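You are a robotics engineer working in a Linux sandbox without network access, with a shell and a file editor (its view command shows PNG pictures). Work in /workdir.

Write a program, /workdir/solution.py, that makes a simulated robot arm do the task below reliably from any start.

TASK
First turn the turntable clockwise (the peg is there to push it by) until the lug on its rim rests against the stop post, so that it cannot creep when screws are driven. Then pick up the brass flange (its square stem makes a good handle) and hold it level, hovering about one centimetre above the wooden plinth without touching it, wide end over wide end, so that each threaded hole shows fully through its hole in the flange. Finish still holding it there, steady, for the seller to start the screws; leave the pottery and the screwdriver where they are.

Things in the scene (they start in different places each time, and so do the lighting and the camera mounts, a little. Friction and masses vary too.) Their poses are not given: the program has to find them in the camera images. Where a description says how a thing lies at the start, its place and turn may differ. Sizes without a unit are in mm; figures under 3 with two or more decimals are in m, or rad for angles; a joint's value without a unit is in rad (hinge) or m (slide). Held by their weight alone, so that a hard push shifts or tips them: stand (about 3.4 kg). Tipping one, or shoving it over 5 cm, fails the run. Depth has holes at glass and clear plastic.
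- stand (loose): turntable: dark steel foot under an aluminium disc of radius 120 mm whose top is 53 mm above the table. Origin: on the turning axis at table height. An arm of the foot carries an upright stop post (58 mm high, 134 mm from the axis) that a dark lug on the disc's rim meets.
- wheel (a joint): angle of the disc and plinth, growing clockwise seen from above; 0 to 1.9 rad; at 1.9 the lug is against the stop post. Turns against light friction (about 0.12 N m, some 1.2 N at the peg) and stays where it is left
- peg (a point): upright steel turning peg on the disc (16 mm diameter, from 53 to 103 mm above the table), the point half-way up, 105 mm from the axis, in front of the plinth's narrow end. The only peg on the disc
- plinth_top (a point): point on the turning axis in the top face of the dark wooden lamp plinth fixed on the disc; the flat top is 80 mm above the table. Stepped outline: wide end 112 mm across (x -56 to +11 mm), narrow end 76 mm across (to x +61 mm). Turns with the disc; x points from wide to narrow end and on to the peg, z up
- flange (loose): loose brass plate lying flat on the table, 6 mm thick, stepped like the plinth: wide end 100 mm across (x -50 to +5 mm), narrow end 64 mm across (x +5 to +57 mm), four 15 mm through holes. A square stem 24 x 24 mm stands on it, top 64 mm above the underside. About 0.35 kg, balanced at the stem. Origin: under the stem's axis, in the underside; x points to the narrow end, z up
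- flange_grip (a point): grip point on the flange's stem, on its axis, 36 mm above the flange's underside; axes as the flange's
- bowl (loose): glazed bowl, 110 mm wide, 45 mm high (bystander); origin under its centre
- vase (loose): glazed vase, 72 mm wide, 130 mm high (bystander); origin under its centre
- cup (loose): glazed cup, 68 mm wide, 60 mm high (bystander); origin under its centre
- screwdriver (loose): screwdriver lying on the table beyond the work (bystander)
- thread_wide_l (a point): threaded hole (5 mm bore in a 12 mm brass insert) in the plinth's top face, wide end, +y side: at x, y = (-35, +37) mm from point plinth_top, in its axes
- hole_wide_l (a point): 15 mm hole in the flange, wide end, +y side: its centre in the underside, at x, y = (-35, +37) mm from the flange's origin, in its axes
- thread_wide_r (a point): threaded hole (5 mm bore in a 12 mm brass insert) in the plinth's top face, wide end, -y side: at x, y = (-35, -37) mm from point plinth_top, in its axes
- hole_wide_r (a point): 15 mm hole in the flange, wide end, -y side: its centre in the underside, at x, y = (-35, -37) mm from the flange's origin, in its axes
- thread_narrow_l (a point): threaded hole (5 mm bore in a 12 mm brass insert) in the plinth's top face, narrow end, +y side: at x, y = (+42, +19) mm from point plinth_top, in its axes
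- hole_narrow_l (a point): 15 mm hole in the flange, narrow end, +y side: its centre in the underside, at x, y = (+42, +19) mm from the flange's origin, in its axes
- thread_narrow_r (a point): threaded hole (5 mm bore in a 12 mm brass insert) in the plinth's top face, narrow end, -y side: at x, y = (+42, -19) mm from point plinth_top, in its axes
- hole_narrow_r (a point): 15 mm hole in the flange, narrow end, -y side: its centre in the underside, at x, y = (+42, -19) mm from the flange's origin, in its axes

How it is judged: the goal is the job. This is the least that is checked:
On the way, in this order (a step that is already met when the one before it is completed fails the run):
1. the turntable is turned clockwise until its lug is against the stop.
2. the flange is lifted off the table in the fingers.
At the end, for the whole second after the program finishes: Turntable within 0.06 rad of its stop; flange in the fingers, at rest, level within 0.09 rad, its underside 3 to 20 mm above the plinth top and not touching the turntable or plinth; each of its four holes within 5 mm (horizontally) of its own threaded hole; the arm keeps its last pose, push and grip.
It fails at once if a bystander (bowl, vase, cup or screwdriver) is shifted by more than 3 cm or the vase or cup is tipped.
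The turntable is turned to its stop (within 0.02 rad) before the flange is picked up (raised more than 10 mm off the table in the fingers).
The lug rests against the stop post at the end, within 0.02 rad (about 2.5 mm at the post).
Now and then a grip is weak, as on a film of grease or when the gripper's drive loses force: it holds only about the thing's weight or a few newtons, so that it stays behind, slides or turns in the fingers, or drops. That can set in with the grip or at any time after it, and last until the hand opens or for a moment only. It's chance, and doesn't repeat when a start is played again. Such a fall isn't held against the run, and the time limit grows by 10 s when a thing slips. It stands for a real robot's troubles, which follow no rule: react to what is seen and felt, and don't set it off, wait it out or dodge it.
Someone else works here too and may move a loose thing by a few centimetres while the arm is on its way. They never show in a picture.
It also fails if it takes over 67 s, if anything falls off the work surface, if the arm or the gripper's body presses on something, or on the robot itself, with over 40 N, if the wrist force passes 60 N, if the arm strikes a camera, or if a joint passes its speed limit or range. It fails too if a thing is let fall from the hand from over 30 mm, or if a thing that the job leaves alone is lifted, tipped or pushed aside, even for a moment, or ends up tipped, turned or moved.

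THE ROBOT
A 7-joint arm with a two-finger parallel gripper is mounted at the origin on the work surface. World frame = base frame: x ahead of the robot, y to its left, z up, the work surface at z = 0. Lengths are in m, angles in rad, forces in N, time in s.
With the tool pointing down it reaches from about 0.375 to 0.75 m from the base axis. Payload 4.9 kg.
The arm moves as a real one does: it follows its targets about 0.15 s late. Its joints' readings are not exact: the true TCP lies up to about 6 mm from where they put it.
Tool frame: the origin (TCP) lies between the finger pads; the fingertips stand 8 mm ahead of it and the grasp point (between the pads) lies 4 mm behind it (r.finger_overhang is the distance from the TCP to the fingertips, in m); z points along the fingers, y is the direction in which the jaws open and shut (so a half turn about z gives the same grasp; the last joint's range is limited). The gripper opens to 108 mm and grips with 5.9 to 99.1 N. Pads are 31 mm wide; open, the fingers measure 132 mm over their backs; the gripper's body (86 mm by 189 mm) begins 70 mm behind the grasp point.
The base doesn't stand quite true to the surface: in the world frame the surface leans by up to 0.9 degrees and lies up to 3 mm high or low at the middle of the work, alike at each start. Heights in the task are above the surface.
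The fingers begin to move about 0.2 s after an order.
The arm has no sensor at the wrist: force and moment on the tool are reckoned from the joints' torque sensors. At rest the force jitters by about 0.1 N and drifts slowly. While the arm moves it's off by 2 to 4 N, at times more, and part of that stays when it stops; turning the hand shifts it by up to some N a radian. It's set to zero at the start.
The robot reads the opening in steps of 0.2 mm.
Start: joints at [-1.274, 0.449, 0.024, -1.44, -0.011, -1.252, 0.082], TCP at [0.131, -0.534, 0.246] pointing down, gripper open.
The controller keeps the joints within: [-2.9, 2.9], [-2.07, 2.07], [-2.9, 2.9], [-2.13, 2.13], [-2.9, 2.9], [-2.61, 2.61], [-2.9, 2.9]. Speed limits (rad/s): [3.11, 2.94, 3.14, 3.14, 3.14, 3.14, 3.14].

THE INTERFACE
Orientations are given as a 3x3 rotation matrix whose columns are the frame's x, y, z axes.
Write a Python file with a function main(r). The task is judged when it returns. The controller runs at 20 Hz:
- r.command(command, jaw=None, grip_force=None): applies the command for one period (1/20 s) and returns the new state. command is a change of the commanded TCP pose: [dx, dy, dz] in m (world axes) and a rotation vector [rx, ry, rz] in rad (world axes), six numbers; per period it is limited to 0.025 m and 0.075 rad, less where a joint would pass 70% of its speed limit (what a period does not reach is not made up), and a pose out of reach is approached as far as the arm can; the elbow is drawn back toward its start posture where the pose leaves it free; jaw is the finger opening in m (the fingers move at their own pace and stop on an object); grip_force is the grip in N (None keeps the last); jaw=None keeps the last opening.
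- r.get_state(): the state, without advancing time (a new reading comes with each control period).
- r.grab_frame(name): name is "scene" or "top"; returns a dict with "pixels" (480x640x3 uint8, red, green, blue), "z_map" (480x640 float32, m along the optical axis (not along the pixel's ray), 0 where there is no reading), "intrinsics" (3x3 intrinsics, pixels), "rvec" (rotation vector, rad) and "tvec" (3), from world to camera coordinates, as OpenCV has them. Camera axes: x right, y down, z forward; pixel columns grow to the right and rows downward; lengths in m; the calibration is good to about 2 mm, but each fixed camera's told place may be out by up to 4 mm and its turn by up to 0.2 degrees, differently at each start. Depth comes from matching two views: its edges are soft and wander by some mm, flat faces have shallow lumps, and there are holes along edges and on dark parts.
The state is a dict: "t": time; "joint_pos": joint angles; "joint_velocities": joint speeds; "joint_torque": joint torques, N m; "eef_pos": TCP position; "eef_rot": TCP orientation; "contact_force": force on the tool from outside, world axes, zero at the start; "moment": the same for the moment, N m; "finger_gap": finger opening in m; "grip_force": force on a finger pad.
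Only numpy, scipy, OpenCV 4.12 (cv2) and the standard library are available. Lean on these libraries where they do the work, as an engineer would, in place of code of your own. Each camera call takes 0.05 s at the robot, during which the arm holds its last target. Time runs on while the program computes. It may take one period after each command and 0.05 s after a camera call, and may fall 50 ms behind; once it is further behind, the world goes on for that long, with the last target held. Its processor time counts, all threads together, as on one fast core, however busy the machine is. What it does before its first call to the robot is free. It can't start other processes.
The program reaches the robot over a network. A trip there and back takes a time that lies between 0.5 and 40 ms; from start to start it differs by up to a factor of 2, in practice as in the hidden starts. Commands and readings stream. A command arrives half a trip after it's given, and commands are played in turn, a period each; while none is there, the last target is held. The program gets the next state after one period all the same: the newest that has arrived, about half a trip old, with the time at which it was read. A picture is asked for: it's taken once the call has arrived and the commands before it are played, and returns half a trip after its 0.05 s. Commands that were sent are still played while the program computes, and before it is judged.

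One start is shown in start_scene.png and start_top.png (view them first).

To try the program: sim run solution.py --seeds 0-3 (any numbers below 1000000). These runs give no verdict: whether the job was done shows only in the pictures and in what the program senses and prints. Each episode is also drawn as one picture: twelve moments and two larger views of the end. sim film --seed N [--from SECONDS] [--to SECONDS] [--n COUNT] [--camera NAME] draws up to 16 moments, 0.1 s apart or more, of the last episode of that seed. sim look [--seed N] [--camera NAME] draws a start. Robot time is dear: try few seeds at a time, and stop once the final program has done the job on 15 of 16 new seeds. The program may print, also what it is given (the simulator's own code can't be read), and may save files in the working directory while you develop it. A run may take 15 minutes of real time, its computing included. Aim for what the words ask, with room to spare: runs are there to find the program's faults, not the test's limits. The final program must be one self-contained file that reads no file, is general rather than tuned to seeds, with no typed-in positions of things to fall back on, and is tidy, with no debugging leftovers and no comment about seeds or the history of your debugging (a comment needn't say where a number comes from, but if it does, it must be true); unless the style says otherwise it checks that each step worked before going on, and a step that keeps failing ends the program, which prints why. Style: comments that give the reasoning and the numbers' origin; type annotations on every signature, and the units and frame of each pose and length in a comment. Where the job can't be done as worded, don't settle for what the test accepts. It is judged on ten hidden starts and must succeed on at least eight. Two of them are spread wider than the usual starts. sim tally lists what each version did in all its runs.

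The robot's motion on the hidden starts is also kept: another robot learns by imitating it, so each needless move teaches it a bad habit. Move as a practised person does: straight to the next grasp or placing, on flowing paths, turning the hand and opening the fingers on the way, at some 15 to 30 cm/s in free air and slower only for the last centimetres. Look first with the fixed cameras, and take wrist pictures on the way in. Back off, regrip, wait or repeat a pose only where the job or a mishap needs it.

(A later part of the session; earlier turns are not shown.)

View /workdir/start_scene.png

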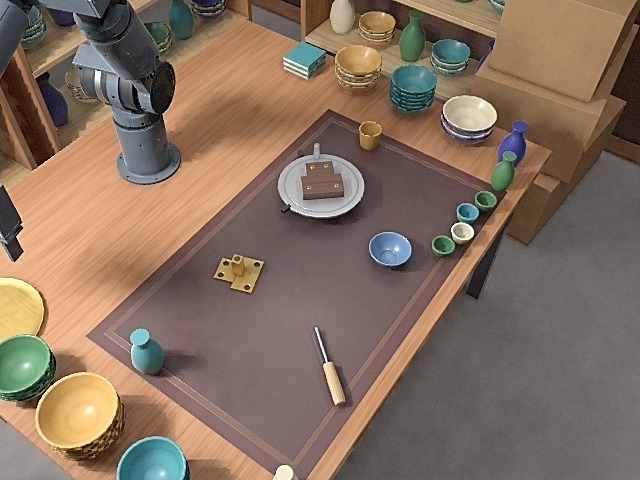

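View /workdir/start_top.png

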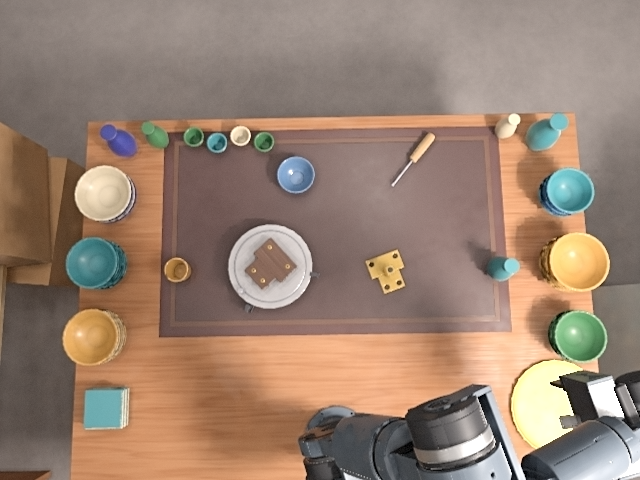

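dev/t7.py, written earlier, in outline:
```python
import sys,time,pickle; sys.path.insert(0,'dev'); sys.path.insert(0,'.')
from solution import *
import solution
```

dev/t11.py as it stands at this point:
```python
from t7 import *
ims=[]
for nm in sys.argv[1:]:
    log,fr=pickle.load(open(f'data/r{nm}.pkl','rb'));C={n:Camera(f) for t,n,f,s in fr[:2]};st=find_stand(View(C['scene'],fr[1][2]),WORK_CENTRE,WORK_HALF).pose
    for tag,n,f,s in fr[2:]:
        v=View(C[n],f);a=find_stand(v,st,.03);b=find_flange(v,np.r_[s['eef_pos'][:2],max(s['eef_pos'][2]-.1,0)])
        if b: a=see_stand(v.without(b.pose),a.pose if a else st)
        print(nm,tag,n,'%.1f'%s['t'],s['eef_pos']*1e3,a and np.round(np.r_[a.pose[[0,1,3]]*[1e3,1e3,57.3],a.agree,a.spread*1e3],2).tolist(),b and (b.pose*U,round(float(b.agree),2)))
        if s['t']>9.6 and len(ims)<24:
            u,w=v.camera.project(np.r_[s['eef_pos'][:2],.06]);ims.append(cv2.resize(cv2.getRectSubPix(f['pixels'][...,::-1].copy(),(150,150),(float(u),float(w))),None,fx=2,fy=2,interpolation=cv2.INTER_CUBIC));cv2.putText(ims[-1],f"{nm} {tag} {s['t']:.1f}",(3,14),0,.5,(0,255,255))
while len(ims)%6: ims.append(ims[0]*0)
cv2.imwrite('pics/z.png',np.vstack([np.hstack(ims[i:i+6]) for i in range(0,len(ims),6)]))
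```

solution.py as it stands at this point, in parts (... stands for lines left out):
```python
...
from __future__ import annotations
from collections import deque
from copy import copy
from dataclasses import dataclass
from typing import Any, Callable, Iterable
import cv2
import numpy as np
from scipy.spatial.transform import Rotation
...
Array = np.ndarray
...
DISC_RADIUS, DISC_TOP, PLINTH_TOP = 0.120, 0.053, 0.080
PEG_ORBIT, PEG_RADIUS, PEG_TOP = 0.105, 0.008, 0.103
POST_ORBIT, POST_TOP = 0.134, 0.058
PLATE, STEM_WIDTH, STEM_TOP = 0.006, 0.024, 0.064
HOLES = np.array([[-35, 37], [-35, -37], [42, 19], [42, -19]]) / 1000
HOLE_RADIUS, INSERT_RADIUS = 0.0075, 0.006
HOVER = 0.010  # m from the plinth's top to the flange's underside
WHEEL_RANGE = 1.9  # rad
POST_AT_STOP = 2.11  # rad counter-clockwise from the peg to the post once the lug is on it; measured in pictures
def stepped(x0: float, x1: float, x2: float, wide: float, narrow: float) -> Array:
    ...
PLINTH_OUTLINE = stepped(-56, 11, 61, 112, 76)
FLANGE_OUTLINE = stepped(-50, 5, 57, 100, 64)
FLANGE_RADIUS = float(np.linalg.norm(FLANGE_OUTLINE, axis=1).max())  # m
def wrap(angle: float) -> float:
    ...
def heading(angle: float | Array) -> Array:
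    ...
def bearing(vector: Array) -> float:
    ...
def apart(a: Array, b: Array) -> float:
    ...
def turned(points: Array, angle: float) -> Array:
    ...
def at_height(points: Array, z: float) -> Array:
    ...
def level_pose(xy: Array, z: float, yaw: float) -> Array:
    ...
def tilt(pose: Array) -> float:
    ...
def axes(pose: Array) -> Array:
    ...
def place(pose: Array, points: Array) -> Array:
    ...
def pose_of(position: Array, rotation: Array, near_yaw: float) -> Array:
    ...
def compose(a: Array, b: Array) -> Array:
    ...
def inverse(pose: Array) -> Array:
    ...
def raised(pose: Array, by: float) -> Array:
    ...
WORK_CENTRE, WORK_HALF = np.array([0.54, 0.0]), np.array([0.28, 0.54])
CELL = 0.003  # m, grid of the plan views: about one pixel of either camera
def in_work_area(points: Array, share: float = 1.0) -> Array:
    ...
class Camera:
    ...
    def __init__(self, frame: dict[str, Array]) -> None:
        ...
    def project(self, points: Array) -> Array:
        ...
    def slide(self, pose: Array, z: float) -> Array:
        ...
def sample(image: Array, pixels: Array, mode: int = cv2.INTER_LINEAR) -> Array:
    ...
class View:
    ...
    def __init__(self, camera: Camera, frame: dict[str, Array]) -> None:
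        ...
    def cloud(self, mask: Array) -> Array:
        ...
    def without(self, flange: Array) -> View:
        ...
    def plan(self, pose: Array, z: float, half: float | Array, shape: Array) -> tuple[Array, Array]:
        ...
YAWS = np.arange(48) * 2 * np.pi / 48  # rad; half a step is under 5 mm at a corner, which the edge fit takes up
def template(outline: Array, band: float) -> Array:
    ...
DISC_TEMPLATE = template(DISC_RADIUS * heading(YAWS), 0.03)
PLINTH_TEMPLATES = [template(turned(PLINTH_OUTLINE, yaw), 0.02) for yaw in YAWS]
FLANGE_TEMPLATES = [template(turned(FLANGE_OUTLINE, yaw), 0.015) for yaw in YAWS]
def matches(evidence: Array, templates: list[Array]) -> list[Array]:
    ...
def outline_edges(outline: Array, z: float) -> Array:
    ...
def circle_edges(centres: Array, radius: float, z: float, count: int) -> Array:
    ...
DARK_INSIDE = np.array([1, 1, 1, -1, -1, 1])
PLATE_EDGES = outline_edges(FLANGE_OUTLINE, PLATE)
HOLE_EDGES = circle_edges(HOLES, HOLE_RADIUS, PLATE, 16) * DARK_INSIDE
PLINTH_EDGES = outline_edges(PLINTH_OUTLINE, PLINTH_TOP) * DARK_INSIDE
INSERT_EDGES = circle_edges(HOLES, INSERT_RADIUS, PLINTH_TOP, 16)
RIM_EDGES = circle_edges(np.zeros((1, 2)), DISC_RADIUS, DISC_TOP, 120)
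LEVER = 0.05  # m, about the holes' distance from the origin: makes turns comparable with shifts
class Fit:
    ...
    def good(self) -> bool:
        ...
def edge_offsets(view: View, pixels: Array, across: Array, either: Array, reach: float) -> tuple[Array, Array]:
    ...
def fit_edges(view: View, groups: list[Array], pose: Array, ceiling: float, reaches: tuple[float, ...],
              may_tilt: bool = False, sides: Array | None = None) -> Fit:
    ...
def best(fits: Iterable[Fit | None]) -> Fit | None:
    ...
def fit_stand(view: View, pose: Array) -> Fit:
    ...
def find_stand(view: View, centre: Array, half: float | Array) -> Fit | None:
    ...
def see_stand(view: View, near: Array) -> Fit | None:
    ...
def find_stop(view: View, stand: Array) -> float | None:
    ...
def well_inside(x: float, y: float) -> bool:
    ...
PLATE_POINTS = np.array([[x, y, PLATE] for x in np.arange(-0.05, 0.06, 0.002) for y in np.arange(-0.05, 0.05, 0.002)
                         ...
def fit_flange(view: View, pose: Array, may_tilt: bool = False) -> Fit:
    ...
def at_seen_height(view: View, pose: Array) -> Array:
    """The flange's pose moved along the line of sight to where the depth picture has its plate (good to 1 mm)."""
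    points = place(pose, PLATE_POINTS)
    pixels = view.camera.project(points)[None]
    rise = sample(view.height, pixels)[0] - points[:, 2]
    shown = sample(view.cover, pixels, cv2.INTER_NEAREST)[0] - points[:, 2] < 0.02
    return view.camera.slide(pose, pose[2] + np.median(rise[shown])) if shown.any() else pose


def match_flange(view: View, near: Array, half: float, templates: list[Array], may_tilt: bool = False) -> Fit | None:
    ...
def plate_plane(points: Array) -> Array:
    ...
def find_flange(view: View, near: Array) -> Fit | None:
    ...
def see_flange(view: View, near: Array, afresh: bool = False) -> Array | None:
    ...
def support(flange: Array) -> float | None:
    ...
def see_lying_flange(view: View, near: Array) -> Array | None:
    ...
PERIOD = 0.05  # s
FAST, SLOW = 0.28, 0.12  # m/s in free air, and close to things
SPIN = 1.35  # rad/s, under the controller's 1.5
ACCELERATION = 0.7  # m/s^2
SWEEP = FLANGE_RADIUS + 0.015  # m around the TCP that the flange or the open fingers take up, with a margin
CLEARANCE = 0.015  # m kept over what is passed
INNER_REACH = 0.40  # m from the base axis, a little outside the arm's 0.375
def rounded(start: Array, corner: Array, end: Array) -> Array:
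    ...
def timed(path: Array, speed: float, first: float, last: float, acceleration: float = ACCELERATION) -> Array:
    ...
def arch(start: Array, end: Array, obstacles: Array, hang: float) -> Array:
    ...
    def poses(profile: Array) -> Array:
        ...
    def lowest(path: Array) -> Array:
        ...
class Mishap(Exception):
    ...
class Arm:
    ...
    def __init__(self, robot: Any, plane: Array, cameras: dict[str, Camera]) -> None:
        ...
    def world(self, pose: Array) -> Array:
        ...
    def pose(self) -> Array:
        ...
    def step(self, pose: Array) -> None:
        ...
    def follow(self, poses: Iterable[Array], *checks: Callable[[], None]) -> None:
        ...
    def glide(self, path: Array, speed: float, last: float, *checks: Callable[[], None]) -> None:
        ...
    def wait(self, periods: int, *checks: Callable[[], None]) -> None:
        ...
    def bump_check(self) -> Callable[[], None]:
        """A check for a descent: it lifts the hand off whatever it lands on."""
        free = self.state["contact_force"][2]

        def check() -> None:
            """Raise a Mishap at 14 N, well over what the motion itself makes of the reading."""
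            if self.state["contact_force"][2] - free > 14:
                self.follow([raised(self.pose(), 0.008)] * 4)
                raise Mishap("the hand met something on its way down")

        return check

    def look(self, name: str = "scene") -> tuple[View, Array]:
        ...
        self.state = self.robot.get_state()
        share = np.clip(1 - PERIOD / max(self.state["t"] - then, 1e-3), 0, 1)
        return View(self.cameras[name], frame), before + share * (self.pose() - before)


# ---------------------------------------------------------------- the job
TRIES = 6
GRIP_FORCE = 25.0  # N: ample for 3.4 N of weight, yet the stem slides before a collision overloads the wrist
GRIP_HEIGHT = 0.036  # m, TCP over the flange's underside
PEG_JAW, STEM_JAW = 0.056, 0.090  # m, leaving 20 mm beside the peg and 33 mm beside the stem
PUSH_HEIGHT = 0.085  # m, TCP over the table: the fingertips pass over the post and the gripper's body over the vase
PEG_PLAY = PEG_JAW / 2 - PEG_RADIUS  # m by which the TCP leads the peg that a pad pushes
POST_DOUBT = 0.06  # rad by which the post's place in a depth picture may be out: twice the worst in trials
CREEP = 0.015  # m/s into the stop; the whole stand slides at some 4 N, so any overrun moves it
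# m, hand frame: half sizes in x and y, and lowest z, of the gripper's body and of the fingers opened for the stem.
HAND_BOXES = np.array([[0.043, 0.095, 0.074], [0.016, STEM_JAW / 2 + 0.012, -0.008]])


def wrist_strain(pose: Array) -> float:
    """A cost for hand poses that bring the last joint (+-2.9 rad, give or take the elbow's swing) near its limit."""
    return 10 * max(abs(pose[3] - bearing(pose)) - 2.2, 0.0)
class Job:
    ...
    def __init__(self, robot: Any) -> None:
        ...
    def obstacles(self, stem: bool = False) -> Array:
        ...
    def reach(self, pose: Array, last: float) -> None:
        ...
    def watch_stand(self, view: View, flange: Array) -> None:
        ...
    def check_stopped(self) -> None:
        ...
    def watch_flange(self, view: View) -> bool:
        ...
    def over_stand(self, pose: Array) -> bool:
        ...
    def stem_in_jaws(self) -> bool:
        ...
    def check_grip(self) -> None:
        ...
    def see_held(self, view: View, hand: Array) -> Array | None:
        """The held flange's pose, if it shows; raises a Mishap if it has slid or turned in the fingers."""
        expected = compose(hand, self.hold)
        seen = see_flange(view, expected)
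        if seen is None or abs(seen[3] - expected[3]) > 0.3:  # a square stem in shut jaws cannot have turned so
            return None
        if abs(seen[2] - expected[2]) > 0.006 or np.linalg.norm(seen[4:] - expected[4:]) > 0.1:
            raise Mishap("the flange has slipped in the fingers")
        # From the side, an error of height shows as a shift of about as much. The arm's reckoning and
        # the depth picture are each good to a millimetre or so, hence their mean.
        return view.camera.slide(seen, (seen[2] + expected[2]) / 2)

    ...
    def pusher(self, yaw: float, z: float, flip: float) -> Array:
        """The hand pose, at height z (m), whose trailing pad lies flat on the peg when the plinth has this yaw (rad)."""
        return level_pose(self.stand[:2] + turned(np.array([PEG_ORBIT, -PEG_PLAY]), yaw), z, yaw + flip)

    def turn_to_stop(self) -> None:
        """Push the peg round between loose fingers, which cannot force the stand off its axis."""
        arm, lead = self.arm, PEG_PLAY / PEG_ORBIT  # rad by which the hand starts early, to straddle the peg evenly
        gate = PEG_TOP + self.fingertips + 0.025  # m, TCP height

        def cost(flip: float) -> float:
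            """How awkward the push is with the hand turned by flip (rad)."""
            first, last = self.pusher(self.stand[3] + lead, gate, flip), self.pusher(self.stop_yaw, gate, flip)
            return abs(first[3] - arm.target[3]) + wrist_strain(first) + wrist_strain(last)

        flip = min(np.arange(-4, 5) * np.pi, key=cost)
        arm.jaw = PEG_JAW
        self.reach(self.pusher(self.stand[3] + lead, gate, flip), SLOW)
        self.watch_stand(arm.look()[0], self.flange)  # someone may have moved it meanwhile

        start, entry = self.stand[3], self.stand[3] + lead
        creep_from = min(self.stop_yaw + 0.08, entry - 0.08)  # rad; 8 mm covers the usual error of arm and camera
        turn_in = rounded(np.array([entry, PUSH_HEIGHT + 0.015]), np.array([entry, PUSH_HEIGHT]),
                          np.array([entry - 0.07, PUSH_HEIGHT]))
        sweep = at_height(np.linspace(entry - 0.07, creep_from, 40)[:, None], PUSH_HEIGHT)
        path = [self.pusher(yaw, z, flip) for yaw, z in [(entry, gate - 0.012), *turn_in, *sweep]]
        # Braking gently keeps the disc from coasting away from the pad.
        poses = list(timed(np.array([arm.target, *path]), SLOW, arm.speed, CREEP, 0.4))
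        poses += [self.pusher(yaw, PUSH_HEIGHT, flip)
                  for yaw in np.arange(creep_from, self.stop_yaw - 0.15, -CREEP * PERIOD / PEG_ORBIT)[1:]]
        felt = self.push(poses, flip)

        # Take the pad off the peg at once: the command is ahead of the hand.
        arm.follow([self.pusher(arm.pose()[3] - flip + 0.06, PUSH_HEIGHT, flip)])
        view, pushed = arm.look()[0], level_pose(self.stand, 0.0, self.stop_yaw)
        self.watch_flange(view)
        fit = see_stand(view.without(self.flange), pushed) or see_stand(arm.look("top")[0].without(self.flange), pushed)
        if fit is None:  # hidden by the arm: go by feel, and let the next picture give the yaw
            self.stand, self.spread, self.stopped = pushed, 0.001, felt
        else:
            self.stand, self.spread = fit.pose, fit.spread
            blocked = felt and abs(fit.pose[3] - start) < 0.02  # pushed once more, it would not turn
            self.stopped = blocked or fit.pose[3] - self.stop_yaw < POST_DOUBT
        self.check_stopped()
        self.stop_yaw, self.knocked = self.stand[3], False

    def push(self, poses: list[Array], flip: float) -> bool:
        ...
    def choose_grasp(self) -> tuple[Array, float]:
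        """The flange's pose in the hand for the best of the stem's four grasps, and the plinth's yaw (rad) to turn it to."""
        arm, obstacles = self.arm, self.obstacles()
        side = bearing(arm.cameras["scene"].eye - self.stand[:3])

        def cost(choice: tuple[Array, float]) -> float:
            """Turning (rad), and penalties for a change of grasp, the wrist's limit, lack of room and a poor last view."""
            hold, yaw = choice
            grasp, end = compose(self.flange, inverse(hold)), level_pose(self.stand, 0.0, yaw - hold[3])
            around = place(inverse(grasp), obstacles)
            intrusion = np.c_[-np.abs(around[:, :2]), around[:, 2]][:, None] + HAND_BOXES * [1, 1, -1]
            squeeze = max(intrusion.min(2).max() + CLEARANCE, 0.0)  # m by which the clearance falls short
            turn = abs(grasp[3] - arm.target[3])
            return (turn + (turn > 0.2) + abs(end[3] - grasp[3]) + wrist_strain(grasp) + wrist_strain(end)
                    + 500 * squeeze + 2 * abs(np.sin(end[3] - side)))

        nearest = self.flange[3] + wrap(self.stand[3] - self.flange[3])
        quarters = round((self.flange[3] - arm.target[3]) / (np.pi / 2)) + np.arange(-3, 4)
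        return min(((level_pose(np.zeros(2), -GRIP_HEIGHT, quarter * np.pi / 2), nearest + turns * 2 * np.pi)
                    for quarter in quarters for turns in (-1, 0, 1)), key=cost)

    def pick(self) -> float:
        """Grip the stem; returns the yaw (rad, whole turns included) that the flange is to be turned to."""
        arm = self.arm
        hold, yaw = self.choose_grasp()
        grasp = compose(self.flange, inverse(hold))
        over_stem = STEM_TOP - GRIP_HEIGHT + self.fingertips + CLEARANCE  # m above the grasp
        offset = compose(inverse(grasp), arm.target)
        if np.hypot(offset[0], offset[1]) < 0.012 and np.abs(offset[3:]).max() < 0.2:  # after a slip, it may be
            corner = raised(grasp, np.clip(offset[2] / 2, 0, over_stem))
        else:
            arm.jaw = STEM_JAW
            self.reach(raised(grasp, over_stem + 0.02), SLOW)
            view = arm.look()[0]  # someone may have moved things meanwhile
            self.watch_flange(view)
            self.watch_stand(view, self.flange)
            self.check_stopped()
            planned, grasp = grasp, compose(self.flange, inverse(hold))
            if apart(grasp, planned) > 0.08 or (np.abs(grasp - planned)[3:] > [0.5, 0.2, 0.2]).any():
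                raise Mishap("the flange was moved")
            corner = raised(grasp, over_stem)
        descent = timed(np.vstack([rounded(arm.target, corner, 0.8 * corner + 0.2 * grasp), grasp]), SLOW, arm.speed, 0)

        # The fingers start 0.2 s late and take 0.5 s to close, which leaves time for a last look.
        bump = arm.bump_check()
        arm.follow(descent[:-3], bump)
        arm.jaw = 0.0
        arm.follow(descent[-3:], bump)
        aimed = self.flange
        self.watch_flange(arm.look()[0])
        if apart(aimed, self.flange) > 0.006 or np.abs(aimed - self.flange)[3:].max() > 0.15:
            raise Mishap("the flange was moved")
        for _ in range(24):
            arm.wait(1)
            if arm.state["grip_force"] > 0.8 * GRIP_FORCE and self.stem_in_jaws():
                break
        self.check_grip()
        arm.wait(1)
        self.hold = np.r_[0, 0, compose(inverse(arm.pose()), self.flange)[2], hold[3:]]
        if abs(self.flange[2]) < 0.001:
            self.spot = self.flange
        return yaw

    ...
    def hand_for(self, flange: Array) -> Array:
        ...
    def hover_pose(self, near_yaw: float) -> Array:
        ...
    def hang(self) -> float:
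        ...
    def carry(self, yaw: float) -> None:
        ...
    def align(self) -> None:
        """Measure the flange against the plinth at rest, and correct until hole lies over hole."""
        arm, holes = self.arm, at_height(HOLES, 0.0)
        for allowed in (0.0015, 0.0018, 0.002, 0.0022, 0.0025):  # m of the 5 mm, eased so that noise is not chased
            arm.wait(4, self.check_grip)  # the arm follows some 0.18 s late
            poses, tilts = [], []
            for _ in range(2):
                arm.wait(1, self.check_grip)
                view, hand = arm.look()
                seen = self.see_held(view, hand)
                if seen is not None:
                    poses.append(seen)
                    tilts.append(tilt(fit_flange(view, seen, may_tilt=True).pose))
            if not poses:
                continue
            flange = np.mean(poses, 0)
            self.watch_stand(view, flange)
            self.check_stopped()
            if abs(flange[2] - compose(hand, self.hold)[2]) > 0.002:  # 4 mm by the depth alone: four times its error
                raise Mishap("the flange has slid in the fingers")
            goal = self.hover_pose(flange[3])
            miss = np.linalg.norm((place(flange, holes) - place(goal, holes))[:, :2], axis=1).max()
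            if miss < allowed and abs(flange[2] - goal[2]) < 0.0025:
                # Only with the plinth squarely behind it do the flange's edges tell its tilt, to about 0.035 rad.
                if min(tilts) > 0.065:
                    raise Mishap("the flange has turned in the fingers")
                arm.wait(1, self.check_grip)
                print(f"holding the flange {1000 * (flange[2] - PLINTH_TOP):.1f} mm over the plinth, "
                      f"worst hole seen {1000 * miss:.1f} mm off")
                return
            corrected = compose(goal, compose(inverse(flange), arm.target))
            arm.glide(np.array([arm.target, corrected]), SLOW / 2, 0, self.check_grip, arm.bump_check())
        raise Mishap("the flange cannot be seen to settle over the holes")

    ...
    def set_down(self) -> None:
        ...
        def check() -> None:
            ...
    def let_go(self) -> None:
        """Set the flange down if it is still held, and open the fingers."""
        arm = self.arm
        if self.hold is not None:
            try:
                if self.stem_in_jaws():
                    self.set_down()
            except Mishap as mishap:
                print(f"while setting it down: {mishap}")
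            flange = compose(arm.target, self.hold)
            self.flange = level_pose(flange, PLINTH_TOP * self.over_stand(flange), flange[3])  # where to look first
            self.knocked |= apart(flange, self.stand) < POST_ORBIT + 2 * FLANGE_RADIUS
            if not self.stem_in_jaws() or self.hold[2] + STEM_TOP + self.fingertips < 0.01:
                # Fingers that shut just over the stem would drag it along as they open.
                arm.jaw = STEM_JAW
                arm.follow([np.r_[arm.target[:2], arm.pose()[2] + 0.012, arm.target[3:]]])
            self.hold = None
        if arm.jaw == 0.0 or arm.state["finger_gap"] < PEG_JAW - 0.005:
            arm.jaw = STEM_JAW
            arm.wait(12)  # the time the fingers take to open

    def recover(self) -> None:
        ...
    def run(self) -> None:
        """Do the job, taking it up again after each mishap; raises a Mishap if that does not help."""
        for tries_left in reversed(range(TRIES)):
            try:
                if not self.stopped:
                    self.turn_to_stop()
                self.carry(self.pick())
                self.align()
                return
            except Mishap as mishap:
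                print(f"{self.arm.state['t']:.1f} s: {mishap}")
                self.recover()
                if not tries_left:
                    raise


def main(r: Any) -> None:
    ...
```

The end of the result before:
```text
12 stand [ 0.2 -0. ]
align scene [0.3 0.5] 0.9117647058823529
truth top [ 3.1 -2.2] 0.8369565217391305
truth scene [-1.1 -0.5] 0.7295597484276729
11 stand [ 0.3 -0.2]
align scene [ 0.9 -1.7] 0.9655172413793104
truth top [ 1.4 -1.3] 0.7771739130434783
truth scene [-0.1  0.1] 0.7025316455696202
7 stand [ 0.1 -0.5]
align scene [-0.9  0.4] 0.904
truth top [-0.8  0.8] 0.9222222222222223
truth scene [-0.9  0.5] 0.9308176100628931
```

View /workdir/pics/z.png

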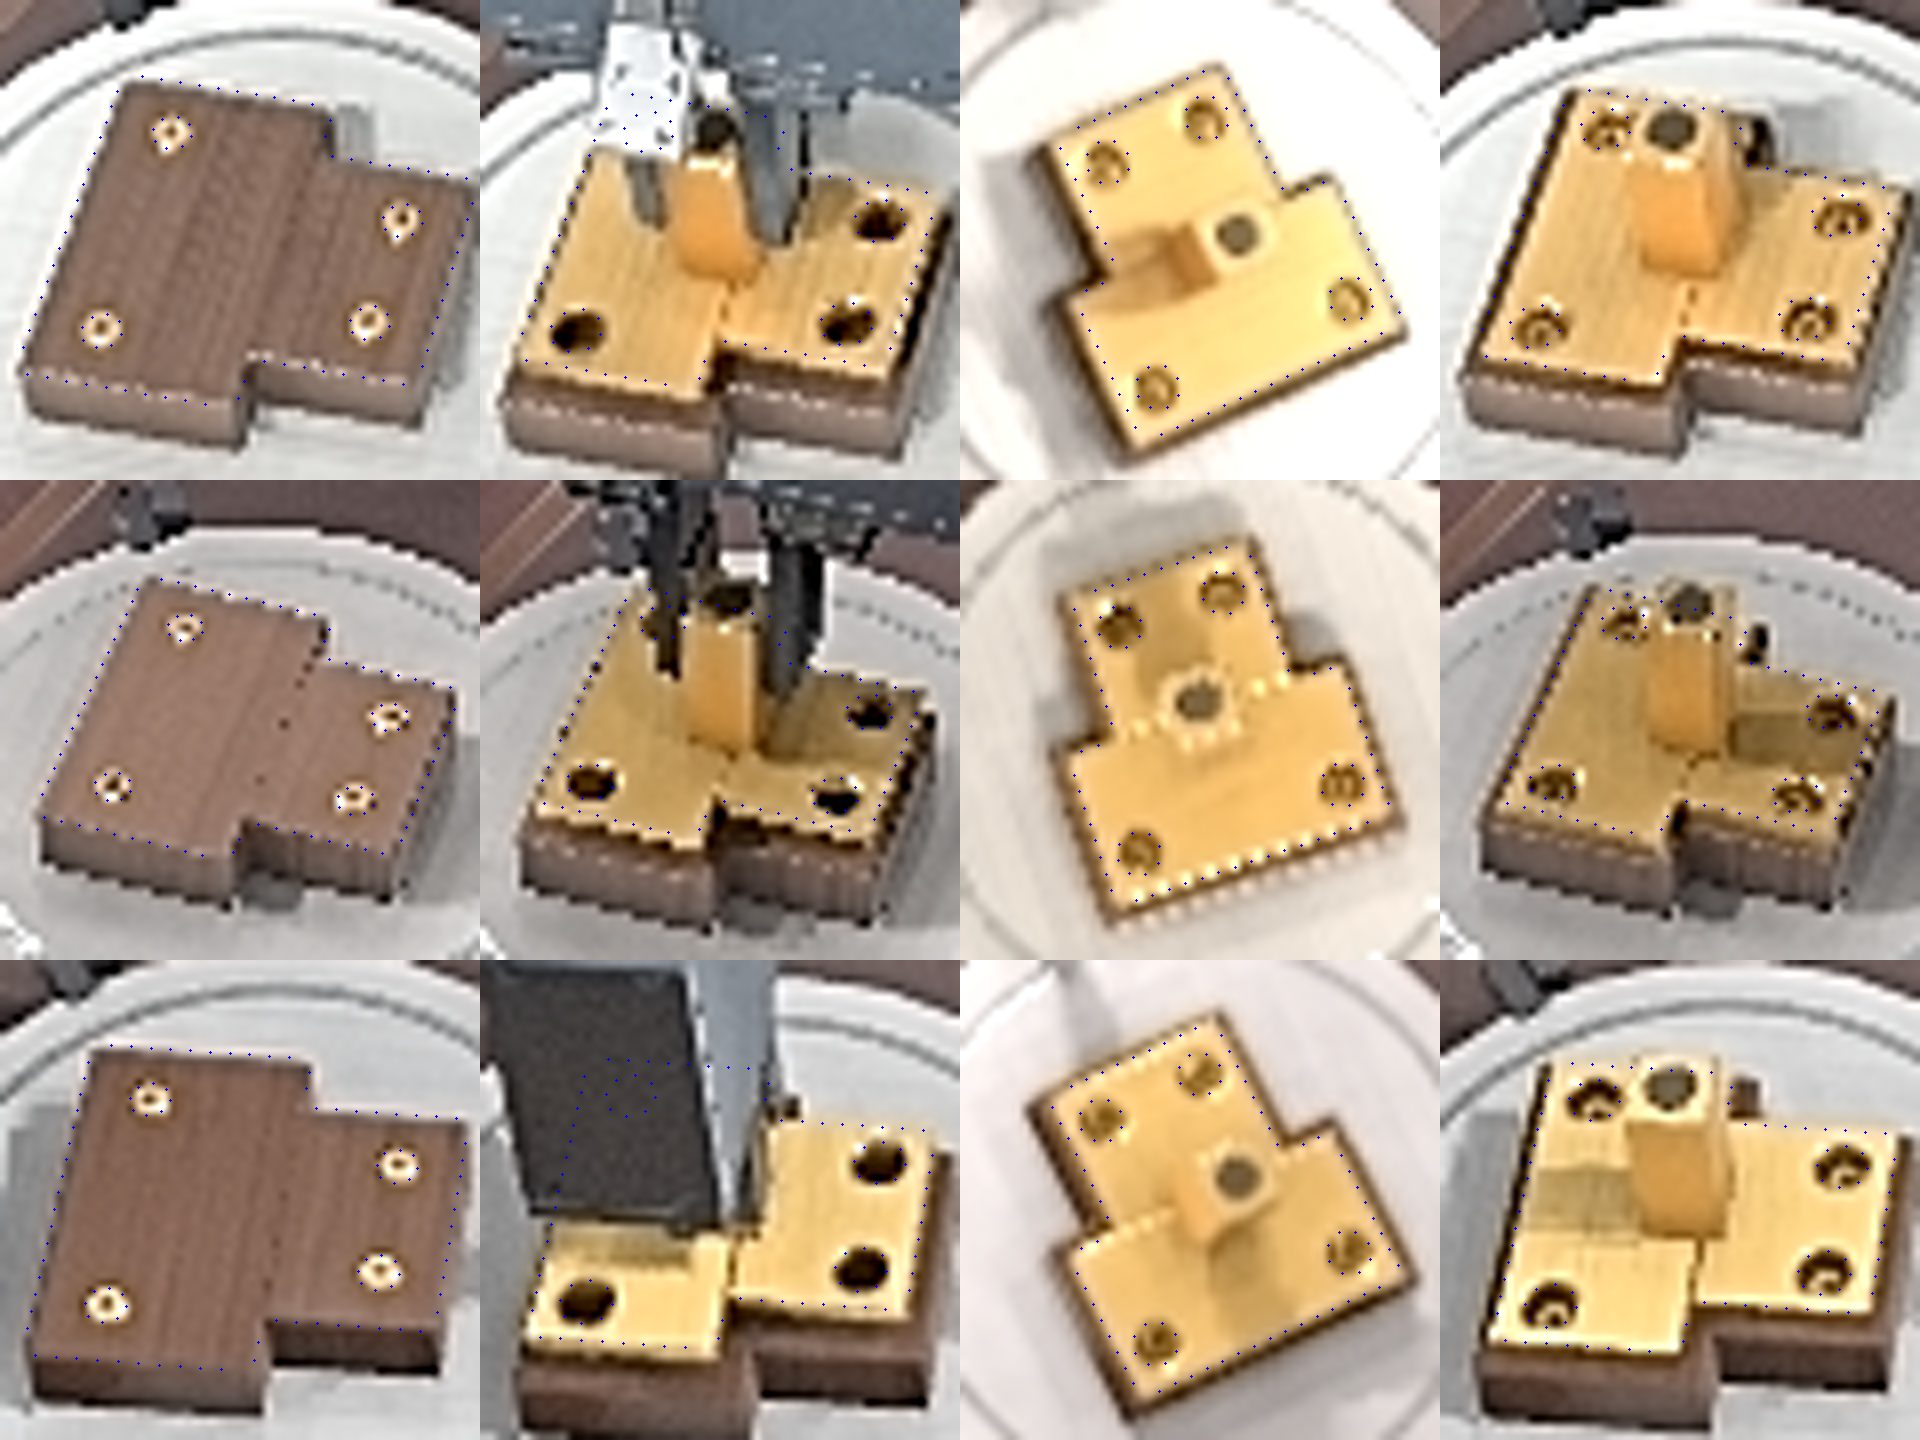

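```bash
cd /workdir; cat > dev/t16.py <<'E'
from t7 import *
H=at_height(HOLES,0.)
for nm in sys.argv[1:]:
    log,fr=pickle.load(open(f'data/r{nm}.pkl','rb'));C={n:Camera(f) for t,n,f,s in fr[:2]};S0={n:find_stand(View(C[n],f),WORK_CENTRE,WORK_HALF).pose for t,n,f,s in fr[:2]}
    sts=[see_stand(View(C['scene'],x[2]),S0['scene']) for x in fr if x[0]=='pick' and x[1]=='scene'];st=min(filter(None,sts),key=lambda f:f.spread).pose
    ref=st+(S0['top']-S0['scene']);v=View(C['top'],[x for x in fr if x[0]=='truth' and x[1]=='top'][0][2]);o=''
    for G in([PLATE_EDGES,HOLE_EDGES],[HOLE_EDGES]):
        f=fit_edges(v,G,level_pose(ref,.08,ref[3]),.03,(2,1.5,1.5,1.5));d=(f.pose-ref)[:2]*1e3
        o+=' | %s along %.1f worst %.1f a%.2f'%(d,d@heading(-.95),1e3*np.linalg.norm((place(f.pose,H)-place(ref,H))[:,:2],axis=1).max(),f.agree)
    print(nm,o)
E
python3 dev/t16.py 7 8 9 10 11 12
python3 - <<'E'
s=open('solution.py').read()
def rep(a,b):
    global s
    assert s.count(a)==1,a
    s=s.replace(a,b)
rep('''    return view.camera.slide(pose, pose[2] + np.median(rise[shown])) if shown.any() else pose
''','''    # Checked against touching the plinth, the soft depth edges make the plate read 0.8 mm low.
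    return view.camera.slide(pose, pose[2] + np.median(rise[shown]) + 0.0008) if shown.any() else pose
''')
rep('''        # From the side, an error of height shows as a shift of about as much. The arm's reckoning and
        # the depth picture are each good to a millimetre or so, hence their mean.
        return view.camera.slide(seen, (seen[2] + expected[2]) / 2)''','''        # From the side, an error of height shows as a shift of about as much, so both measures of it are used.
        return view.camera.slide(seen, expected[2] + DEPTH_SHARE * (seen[2] - expected[2]))''')
rep("# m, hand frame: half sizes","DEPTH_SHARE = 0.3  # of the held flange's height: in trials depth was good to 1 mm, the arm's reckoning to 0.6 mm\n# m, hand frame: half sizes")
rep("> 0.002:  # 4 mm by the depth alone: four times its error","> 0.0038 * DEPTH_SHARE:  # over three standard errors")
rep("(0.0015, 0.0018, 0.002, 0.0022, 0.0025)","(0.0013, 0.0015, 0.0018, 0.0021, 0.0025)")
rep('''"""The hand pose, at height z (m), whose trailing pad lies flat on the peg when the plinth has this yaw (rad)."""''','''"""The hand pose at height z (m) whose trailing pad lies flat on the peg when the plinth has this yaw (rad).

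        flip (rad, a multiple of pi) chooses which finger trails.
        """''')
rep('''"""The flange's pose in the hand for the best of the stem's four grasps, and the plinth's yaw (rad) to turn it to."""''','''"""The flange's pose in the hand's frame for the best of the four grasps, and the yaw (rad) to turn it to."""''')
rep('''"""Turning (rad), and penalties for a change of grasp, the wrist's limit, lack of room and a poor last view."""''','''"""Turning (rad), plus penalties: a change of grasp, the wrist's limit, lack of room, a poor last view."""''')
rep('''        if np.hypot(offset[0], offset[1]) < 0.012 and np.abs(offset[3:]).max() < 0.2:  # after a slip, it may be
''','''        if np.hypot(offset[0], offset[1]) < 0.012 and np.abs(offset[3:]).max() < 0.2:  # already there, after a slip
''')
rep('''                    + 500 * squeeze + 2 * abs(np.sin(end[3] - side)))
''','''                    + 500 * squeeze + 2 * abs(np.sin(end[3] - side)))  # end on, the gripper's body hides the most
''')
rep("yet the stem slides before a collision overloads the wrist","and light enough to give somewhat in a collision")
rep("    \"\"\"A check for a descent","    \"\"\"A check for a descent")
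rep('''        if fit is None:  # hidden by the arm: go by feel, and let the next picture give the yaw''','''        if fit is None:  # hidden by the arm: go by feel, and let the next good picture give the yaw''')
rep('''                self.recover()
                if not tries_left:
                    raise
''','''                if not tries_left:
                    self.let_go()
                    raise
                self.recover()
''')
rep('''        arm.jaw = STEM_JAW
            self.reach(raised(grasp''','''        arm.jaw = STEM_JAW
            self.reach(raised(grasp''')
rep('''            if arm.state["grip_force"] > 0.8 * GRIP_FORCE and self.stem_in_jaws():
                break
        self.check_grip()
        arm.wait(1)
''','''            if arm.state["finger_gap"] < STEM_WIDTH + 0.001:
                break
        arm.wait(1)
        self.check_grip()
''')
open('solution.py','w').write(s)
E
sed -n '1,/^# -* the arm/p' solution.py | sed -n '125,480p'
```

```text
7  | [-1.1  1.4] along -1.8 worst 2.0 a0.94 | [-0.7  1.5] along -1.7 worst 2.1 a0.89
8  | [-0.5 -0.3] along -0.1 worst 0.6 a0.97 | [-0.3 -0.2] along 0.0 worst 0.5 a0.92
9  | [ 0.2 -0.2] along 0.2 worst 0.5 a0.97 | [ 0.5 -0.2] along 0.5 worst 0.9 a0.92
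10  | [1.3 0.3] along 0.6 worst 1.5 a0.97 | [1.5 0.4] along 0.6 worst 1.7 a0.97
11  | [ 0.6 -1. ] along 1.2 worst 1.4 a0.95 | [ 1.3 -1.4] along 1.9 worst 2.3 a0.94
12  | [ 0.9 -0.2] along 0.7 worst 1.0 a0.84 | [ 1.4 -1.5] along 2.1 worst 2.2 a0.98

# ---------------------------------------------------------------- cameras
# m, table frame: where the arm can reach with the tool down, and a margin.
WORK_CENTRE, WORK_HALF = np.array([0.54, 0.0]), np.array([0.28, 0.54])
CELL = 0.003  # m, grid of the plan views: about one pixel of either camera


def in_work_area(points: Array, share: float = 1.0) -> Array:
    """Which points (m, table frame) lie over the work area, shrunk to a share of its size."""
    return (np.abs(points[..., :2] - WORK_CENTRE) < share * WORK_HALF).all(-1)


class Camera:
    """A fixed camera, referred to the table as it sees it, which takes out its errors of height and tilt."""

    def __init__(self, frame: dict[str, Array]) -> None:
        rotation = cv2.Rodrigues(frame["rvec"])[0]
        eye = -rotation.T @ frame["tvec"]  # m, world frame
        back = rotation.T @ np.linalg.inv(frame["intrinsics"])  # pixel to ray, per m of depth
        v, u = np.indices(frame["z_map"].shape)
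        rays = u[::4, ::4, None] * back[:, 0] + v[::4, ::4, None] * back[:, 1] + back[:, 2]
        cloud = (eye + rays * frame["z_map"][::4, ::4, None]).reshape(-1, 3)
        inside = in_work_area(cloud, 0.85)
        cloud = cloud[inside]
        red, green, blue = np.median(frame["pixels"][::4, ::4].reshape(-1, 3)[inside], 0)
        # Brass is yellower than the mat by some 0.3 on this scale; warm light lowers both.
        self.yellow = float(min((2 * green - red - blue) / green + 0.17, 0.0))
        design = at_height(cloud[:, :2], 1.0)
        self.plane = np.zeros(3)  # world z of the table = plane . (x, y, 1), m
        for band in (0.025, 0.012, 0.009, 0.009):  # m; the depth noise measures about 3.5 mm
            flat = np.abs(cloud[:, 2] - design @ self.plane) < band
            self.plane = np.linalg.lstsq(design[flat], cloud[flat, 2], rcond=None)[0]
        level = np.eye(3)
        level[2, :2] = -self.plane[:2]
        self.eye = level @ eye - [0, 0, self.plane[2]]  # m, table frame
        self.back = level @ back
        self.forward = np.linalg.inv(self.back)
        self.fall = (u * self.back[2, 0] + v * self.back[2, 1] + self.back[2, 2]).astype(np.float32)

    def project(self, points: Array) -> Array:
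        """Pixels (column, row) of points (m, table frame)."""
        q = (points - self.eye) @ self.forward.T
        return q[..., :2] / q[..., 2:]

    def slide(self, pose: Array, z: float) -> Array:
        """The pose moved along its line of sight to the height z (m)."""
        ray = pose[:3] - self.eye
        return np.r_[pose[:3] + ray * (z - pose[2]) / ray[2], pose[3:]]


def sample(image: Array, pixels: Array, mode: int = cv2.INTER_LINEAR) -> Array:
    """Values of an image at a two-dimensional array of pixels (column, row)."""
    return cv2.remap(image, pixels.astype(np.float32), None, mode, borderMode=cv2.BORDER_REPLICATE)


class View:
    """One picture as smoothed colour, a mask of brass and height above the table (m)."""

    def __init__(self, camera: Camera, frame: dict[str, Array]) -> None:
        self.camera = camera
        colour = frame["pixels"].astype(np.float32)
        self.colour = cv2.GaussianBlur(colour, (5, 5), 0.7)
        red, green, blue = cv2.split(colour)
        # Brass lies between orange and yellow; the woods and the mat are redder, aluminium and glare paler.
        yellow = 2 * green - red - blue > camera.yellow * green
        self.brass = (yellow & (red > green - 10) & (blue < 0.9 * green)).astype(np.float32)
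        # Thin holes take the depth behind them; wide ones (dark parts of the arm) stay 0 and so count as very high.
        depth = frame["z_map"]
        depth = np.where(depth > 0, depth, cv2.dilate(depth, np.ones((3, 3))))
        self.height = cv2.medianBlur(np.float32(camera.eye[2]) + camera.fall * depth, 3)
        # Depth edges wander by a pixel or two, so whatever may hide something is grown by that much.
        self.cover = cv2.dilate(self.height, np.ones((5, 5)))

    def cloud(self, mask: Array) -> Array:
        """The points (m, table frame) that the masked pixels show."""
        v, u = np.nonzero(mask)
        rays = at_height(np.c_[u, v], 1.0) @ self.camera.back.T
        return self.camera.eye + rays * ((self.height[v, u] - self.camera.eye[2]) / rays[:, 2])[:, None]

    def without(self, flange: Array) -> View:
        """This picture with the flange, at a pose, marked as hiding whatever is there."""
        corners = self.camera.project(place(flange, at_height(FLANGE_OUTLINE, PLATE / 2)))
        outline, view = [np.round(corners).astype(np.int32)], copy(self)
        view.cover = cv2.polylines(cv2.fillPoly(self.cover.copy(), outline, 1.0), outline, True, 1.0, 4)
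        return view

    def plan(self, pose: Array, z: float, half: float | Array, shape: Array) -> tuple[Array, Array]:
        """How far (m) the scene rises over the plane z (m) of a pose's frame, and where it is brass.

        Rows run along that frame's y, columns along its x; a template of this shape can move by +- half (m).
        """
        nx, ny = np.round(np.ones(2) * half / CELL).astype(int) + len(shape) // 2
        grid = CELL * np.dstack(np.meshgrid(np.arange(-nx, nx + 1), np.arange(-ny, ny + 1)))
        points = place(pose, at_height(grid, z))
        pixels = self.camera.project(points)
        return sample(self.height, pixels) - points[..., 2], sample(self.brass, pixels)


# ---------------------------------------------------------------- coarse search by templates
YAWS = np.arange(48) * 2 * np.pi / 48  # rad; half a step is under 5 mm at a corner, which the edge fit takes up


def template(outline: Array, band: float) -> Array:
    """+1 inside an outline (m, about the template's centre) and -1 in a band (m) around it."""
    n = int((np.linalg.norm(outline, axis=1).max() + band) / CELL) + 1
    inside = np.zeros((2 * n + 1, 2 * n + 1), np.uint8)
    cv2.fillPoly(inside, [np.round((outline / CELL + n) * 16).astype(np.int32)], 1, shift=4)
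    shape = 2.0 * inside - (cv2.distanceTransform(1 - inside, cv2.DIST_L2, 5) * CELL <= band)
    return (shape / np.abs(shape).sum()).astype(np.float32)


DISC_TEMPLATE = template(DISC_RADIUS * heading(YAWS), 0.03)
PLINTH_TEMPLATES = [template(turned(PLINTH_OUTLINE, yaw), 0.02) for yaw in YAWS]
FLANGE_TEMPLATES = [template(turned(FLANGE_OUTLINE, yaw), 0.015) for yaw in YAWS]


def matches(evidence: Array, templates: list[Array]) -> list[Array]:
    """Poses, in the plan view's frame, at which templates (one for each of the first YAWS) fit; best first."""
    scores, poses = [], []
    for shape, yaw in zip(templates, YAWS):
        response = cv2.matchTemplate(evidence.astype(np.float32), shape, cv2.TM_CCORR)
        _, score, _, cell = cv2.minMaxLoc(response)
        scores.append(score)
        poses.append(level_pose(CELL * (np.array(cell) - np.array(response.shape[::-1]) // 2), 0.0, yaw))
    peaks = (scores >= np.roll(scores, 1)) & (scores >= np.roll(scores, -1))
    return [poses[i] for i in np.argsort(scores)[::-1] if peaks[i]]


# ---------------------------------------------------------------- fine fit to edges
# An edge is a row (x, y, z, normal x, normal y, either): a point (m, own frame), its normal from the bright
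# side to the dark one, and 1 if the other side may be the brighter after all.
def outline_edges(outline: Array, z: float) -> Array:
    """Edges every 3 mm along a bright face's outline at height z (m, own frame), clear of the corners."""
    rows = []
    for a, b in zip(outline, np.roll(outline, -1, 0)):
        length = np.linalg.norm(b - a)
        along = (b - a) / length
        rows += [[*(a + s * along), z, along[1], -along[0], 0] for s in np.arange(0.004, length - 0.003, CELL)]
    return np.array(rows)


def circle_edges(centres: Array, radius: float, z: float, count: int) -> Array:
    """Edges around bright circles at height z (m, own frame)."""
    ring = heading(np.arange(count) * 2 * np.pi / count)
    return np.vstack([np.c_[at_height(centre + radius * ring, z), ring, np.zeros(count)] for centre in centres])


DARK_INSIDE = np.array([1, 1, 1, -1, -1, 1])
PLATE_EDGES = outline_edges(FLANGE_OUTLINE, PLATE)
HOLE_EDGES = circle_edges(HOLES, HOLE_RADIUS, PLATE, 16) * DARK_INSIDE
PLINTH_EDGES = outline_edges(PLINTH_OUTLINE, PLINTH_TOP) * DARK_INSIDE
INSERT_EDGES = circle_edges(HOLES, INSERT_RADIUS, PLINTH_TOP, 16)
RIM_EDGES = circle_edges(np.zeros((1, 2)), DISC_RADIUS, DISC_TOP, 120)
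LEVER = 0.05  # m, about the holes' distance from the origin: makes turns comparable with shifts


@dataclass
class Fit:
    """A measured pose and how far to trust it."""

    pose: Array  # m and rad, table frame
    agree: float  # share of the unhidden model edges that lie on an edge in the picture
    spread: float  # m, standard error at the holes

    def good(self) -> bool:
        """Whether the model lies on the picture and enough of it shows to fix the pose."""
        return self.agree > 0.5 and self.spread < 0.0012


def edge_offsets(view: View, pixels: Array, across: Array, either: Array, reach: float) -> tuple[Array, Array]:
    """How far (pixels) along unit vectors, within +- reach, the brightness drops most, and where it really does."""
    steps = np.arange(-18, 19) / 4
    profile = sample(view.colour, pixels[:, None] + steps[:, None] * across[:, None], cv2.INTER_CUBIC)
    drop, offsets = profile[:, :-4] - profile[:, 4:], steps[2:-2]
    drop = np.where(either[:, None] > 0, np.linalg.norm(drop, axis=2) / np.sqrt(3), drop @ [0.3, 0.59, 0.11])
    peak = np.argmax(np.where(np.abs(offsets) <= reach, drop, -np.inf), 1)
    before, top, after = (drop[np.arange(len(peak)), peak + i] for i in (-1, 0, 1))
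    vertex = np.clip((after - before) / np.maximum(2 * top - before - after, 1e-3), -1, 1) / 8  # of a parabola
    return offsets[peak] + vertex, (top > 5) & (top >= np.maximum(before, after))  # 5 grey levels top the noise


def fit_edges(view: View, groups: list[Array], pose: Array, ceiling: float, reaches: tuple[float, ...],
              may_tilt: bool = False, sides: Array | None = None) -> Fit:
    """Move a model from a first pose onto the picture's edges, keeping its height.

    Each round seeks the edges within one of the reaches (pixels). What is higher than the ceiling
    (m, own frame) hides the model. Glare makes bright faces look larger, so each group of edges may
    also swell by an amount of its own. Each column of sides marks the edges of one upright face,
    which may show together about that far (m) higher or lower.
    """
    camera, edges = view.camera, np.vstack(groups)
    swell = np.repeat(np.eye(len(groups)), [len(group) for group in groups], 0)
    sides = np.zeros((len(edges), 0)) if sides is None else sides
    # The damping keeps the equations solvable and the swelling to a fraction of a pixel, and can lock the tilt.
    damping = np.diag([1e3, 1e3, *[1e3 if may_tilt else 1e13] * 2, 1e3, *[40] * len(groups), *[0.3] * sides.shape[1]])
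    for reach in reaches:
        points, rotation = place(pose, edges[:, :3]), axes(pose)
        pixels = camera.project(points)
        depth = (points - camera.eye) @ camera.forward[2]
        flow = (camera.forward[:2] - pixels[:, :, None] * camera.forward[2]) / depth[:, None, None]  # pixels per m
        along = np.einsum("nij,nj->ni", flow, np.c_[-edges[:, 4], edges[:, 3]] @ rotation[:, :2].T)
        across = np.c_[-along[:, 1], along[:, 0]] / np.linalg.norm(along, axis=1, keepdims=True)
        miss, found = edge_offsets(view, pixels, across, edges[:, 5], reach)
        limit = place(pose, at_height(edges[:, :2], ceiling))[:, 2]
        shown = sample(view.cover, pixels[None], cv2.INTER_NEAREST)[0] < limit
        gain = np.einsum("ni,nij->nj", across, flow)
        design = np.c_[gain[:, :2], np.cross(points - pose[:3], gain) / LEVER, swell, sides * (gain @ rotation[:, 2:])]
        change = np.zeros(design.shape[1])
        for width in (reach, reach / 2, reach / 3):  # reweighted least squares, closing in on the inliers
            weight = (found & shown) / (1 + ((miss - design @ change) / width) ** 2) ** 2
            normal = design.T @ (weight[:, None] * design) + damping
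            change = np.linalg.solve(normal, design.T @ (weight * miss))
        pose = pose_of(pose[:3] + [*change[:2], 0], cv2.Rodrigues(change[2:5] / LEVER)[0] @ rotation, pose[3])
    on_edge = found & shown & (np.abs(miss - design @ change) < 0.6)
    variance = np.diag(np.linalg.inv(normal))[[0, 1, 4]].sum()  # m^2 for an error of one pixel; half is assumed
    return Fit(pose, on_edge.sum() / max(shown.sum(), 1), 0.5 * np.sqrt(variance))


def best(fits: Iterable[Fit | None]) -> Fit | None:
    """Of the fits that can be trusted, the one that agrees most with the picture; level is likelier than tilted."""
    trusted = [fit for fit in fits if fit and fit.good()]
    return max(trusted, key=lambda fit: fit.agree - 0.5 * tilt(fit.pose), default=None)


# ---------------------------------------------------------------- seeing the turntable
def fit_stand(view: View, pose: Array) -> Fit:
    """Refine the turntable's pose: its axis at table height and the plinth's yaw."""
    towards = turned(view.camera.eye[:2] - pose[:2], -pose[3])
    # A side of the plinth that faces the camera meets the bright disc at its foot, the others at their top.
    plinth = PLINTH_EDGES.copy()
    plinth[plinth[:, 3:5] @ towards < 0, 2] = DISC_TOP
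    # The disc's own side blurs the part of the rim that squarely faces the camera.
    rim = RIM_EDGES[RIM_EDGES[:, 3:5] @ towards < 0.15]
    return fit_edges(view, [plinth, INSERT_EDGES, rim], pose, PLINTH_TOP + 0.012, (3.5, 2.5, 1.5, 1.5))


def find_stand(view: View, centre: Array, half: float | Array) -> Fit | None:
    """Seek the turntable with its axis in centre +- half (m, table frame): the disc first, then the plinth on it."""
    origin = level_pose(centre, 0.0, 0.0)
    rise, _ = view.plan(origin, DISC_TOP, half, DISC_TEMPLATE)
    # Evidence is +1 for a surface at the right height, -1 for one below it and 0 where the place is hidden.
    evidence = 1.0 * (rise < PLINTH_TOP - DISC_TOP + 0.012) - 2.0 * (rise < -0.012)
    origin = compose(origin, matches(evidence, [DISC_TEMPLATE])[0])
    rise, _ = view.plan(origin, PLINTH_TOP, 0.006, PLINTH_TEMPLATES[0])
    guesses = matches(1.0 * (rise < 0.012) - 2.0 * (rise < -0.008), PLINTH_TEMPLATES)
    return best(fit_stand(view, compose(origin, guess)) for guess in guesses[:3])


def see_stand(view: View, near: Array) -> Fit | None:
    """The turntable, last at a pose near, if enough of it shows: half hidden, its yaw can come out 0.04 rad wrong."""
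    fit = fit_stand(view, near)
    if fit.agree < 0.6:
        fit = find_stand(view, near, 0.08)
    if fit is None or fit.agree < 0.6 or fit.spread > 0.0007:
        return None
    return Fit(level_pose(fit.pose, 0.0, near[3] + wrap(fit.pose[3] - near[3])), fit.agree, fit.spread)


def find_stop(view: View, stand: Array) -> float | None:
    """The yaw (rad, table frame) that the plinth will have at the stop, from the post beside the turntable's pose."""
    angles = np.arange(POST_AT_STOP - WHEEL_RANGE - 0.1, POST_AT_STOP + 0.06, 0.005)  # ends short of the lug
    radii = POST_ORBIT + np.arange(-0.003, 0.0061, 0.001)
    ring = place(stand, at_height(radii[:, None, None] * heading(angles), POST_TOP - 0.003))
    height = sample(view.height, view.camera.project(ring))
    solid = (np.clip((height - 0.025) / 0.02, 0, 1) * (height < POST_TOP + 0.012)).mean(0)
    smooth = np.convolve(solid, np.ones(21) / 21, "same")  # about the post's width
    if smooth.max() < 0.4:
        return None
    near = np.abs(angles - angles[np.argmax(smooth)]) < 0.125
    return stand[3] + np.average(angles[near], weights=solid[near]) - POST_AT_STOP


# ---------------------------------------------------------------- seeing the flange
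def well_inside(x: float, y: float) -> bool:
    """Whether a point (m, flange frame) is far enough from outline, holes and stem for soft depth edges to miss it."""
    return (cv2.pointPolygonTest(FLANGE_OUTLINE.astype(np.float32), (x, y), True) > 0.009
            and np.linalg.norm(HOLES - [x, y], axis=1).min() > HOLE_RADIUS + 0.007
            and max(abs(x), abs(y)) > STEM_WIDTH / 2 + 0.006)


PLATE_POINTS = np.array([[x, y, PLATE] for x in np.arange(-0.05, 0.06, 0.002) for y in np.arange(-0.05, 0.05, 0.002)
                         if well_inside(x, y)])  # m, flange frame


def fit_flange(view: View, pose: Array, may_tilt: bool = False) -> Fit:
    """Refine the flange's pose, keeping its height."""
    edges = np.vstack([PLATE_EDGES, HOLE_EDGES])
    in_hole = np.arange(len(edges)) >= len(PLATE_EDGES)
    # Where the plate's side or a hole's wall faces the camera, the picture's edge lies at its top if it is
    # dark (over the mat) and at its foot if it is lit (over the disc). Only the other edges are sure.
    facing = edges[:, 3:5] @ ((view.camera.eye - pose[:3]) @ axes(pose))[:2] > 0
    edges[facing, 2] = PLATE / 2
    edges[:, 5] = ~in_hole  # the disc can be brighter than the plate
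    faces = np.c_[in_hole, ~in_hole[:, None] & (np.abs(edges[:, 3:5]) > 0.5)] & facing[:, None]
    return fit_edges(view, [edges[~in_hole], edges[in_hole]], pose, PLATE + 0.02, (2.0, 1.5, 1.5),
                     may_tilt, faces * PLATE / 2)


def at_seen_height(view: View, pose: Array) -> Array:
    """The flange's pose moved along the line of sight to where the depth picture has its plate (good to 1 mm)."""
    points = place(pose, PLATE_POINTS)
    pixels = view.camera.project(points)[None]
    rise = sample(view.height, pixels)[0] - points[:, 2]
    shown = sample(view.cover, pixels, cv2.INTER_NEAREST)[0] - points[:, 2] < 0.02
    # Checked against touching the plinth, the soft depth edges make the plate read 0.8 mm low.
    return view.camera.slide(pose, pose[2] + np.median(rise[shown]) + 0.0008) if shown.any() else pose


def match_flange(view: View, near: Array, half: float, templates: list[Array], may_tilt: bool = False) -> Fit | None:
    """Seek the flange within +- half (m) of a pose, in that pose's plane, and measure its height too."""
    rise, brass = view.plan(near, PLATE, half, templates[0])
    evidence = (2 * brass * (rise > -0.02) - 1) * (rise < 0.015)  # 0 where hidden
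    # The plate's sides draw the template toward the camera, and a hole is only 4 pixels deep, too few
    # for a long reach of the edge fit; so that is started from several places along the line of sight.
    away = np.r_[heading(bearing(near[:3] - view.camera.eye)), 0, 0, 0, 0]
    fits = [fit_flange(view, compose(near, guess) + shift * away)
            for guess in matches(evidence, templates)[:3] for shift in (-0.001, 0.0025, 0.006)]
    return best([fit_flange(view, at_seen_height(view, max(fits, key=lambda fit: fit.agree).pose), may_tilt)])


def plate_plane(points: Array) -> Array:
    """A pose of the flange (yaw unknown) whose plate holds most of the points (m, table frame), by random sampling."""
    design = at_height(points[:, :2] - points[:, :2].mean(0), 1.0)
    triples = np.random.default_rng(0).integers(len(points), size=(80, 3))
    planes = np.einsum("nij,nj->ni", np.linalg.pinv(design[triples]), points[triples, 2])
    plane = planes[np.argmax((np.abs(design @ planes.T - points[:, 2:]) < 0.004).sum(0))]
    for _ in range(2):
        flat = np.abs(design @ plane - points[:, 2]) < 0.005
        plane = np.linalg.lstsq(design[flat], points[flat, 2], rcond=None)[0]
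    rotation = Rotation.align_vectors([-plane[0], -plane[1], 1.0], [0.0, 0.0, 1.0])[0].as_matrix()
    return raised(pose_of(points[flat].mean(0), rotation, 0.0), -PLATE)


def find_flange(view: View, near: Array) -> Fit | None:
    """Seek the flange, lying anyhow face up, among the brass-coloured patches, from the one nearest a pose."""
    brass = (view.brass > 0) & (view.height < 0.25)
    _, labels, stats, _ = cv2.connectedComponentsWithStats(brass.astype(np.uint8))
    points, labels = view.cloud(brass), labels[brass]
    large = np.flatnonzero(stats[1:, cv2.CC_STAT_AREA] > 150) + 1  # the whole flange covers some 1000 pixels
    centres = [np.median(points[labels == label], 0) for label in large]
    # Height counts most: it tells the plate from pottery of the same colour.
    centres = sorted(filter(in_work_area, centres), key=lambda c: np.linalg.norm((c - near[:3]) * [1, 1, 10]))
    for centre in centres[:4]:
        patch = points[np.linalg.norm(points - centre, axis=1) < FLANGE_RADIUS]
        if len(patch) < 100:
            continue
        plane, fits = plate_plane(patch), []
        if tilt(plane) < 0.25:  # the depth picture's lumps and soft edges can make a level plate lean that much
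            fits.append(match_flange(view, level_pose(plane, plane[2], 0.0), 0.03, FLANGE_TEMPLATES))
        if tilt(plane) > 0.1:  # edges tell a tilt by foreshortening, which shows only from the side
            oblique = apart(view.camera.eye, plane) > 0.4 * view.camera.eye[2]
            fits.append(match_flange(view, plane, 0.03, FLANGE_TEMPLATES, may_tilt=oblique))
        if any(fits):
            return best(fits)
    return None
```

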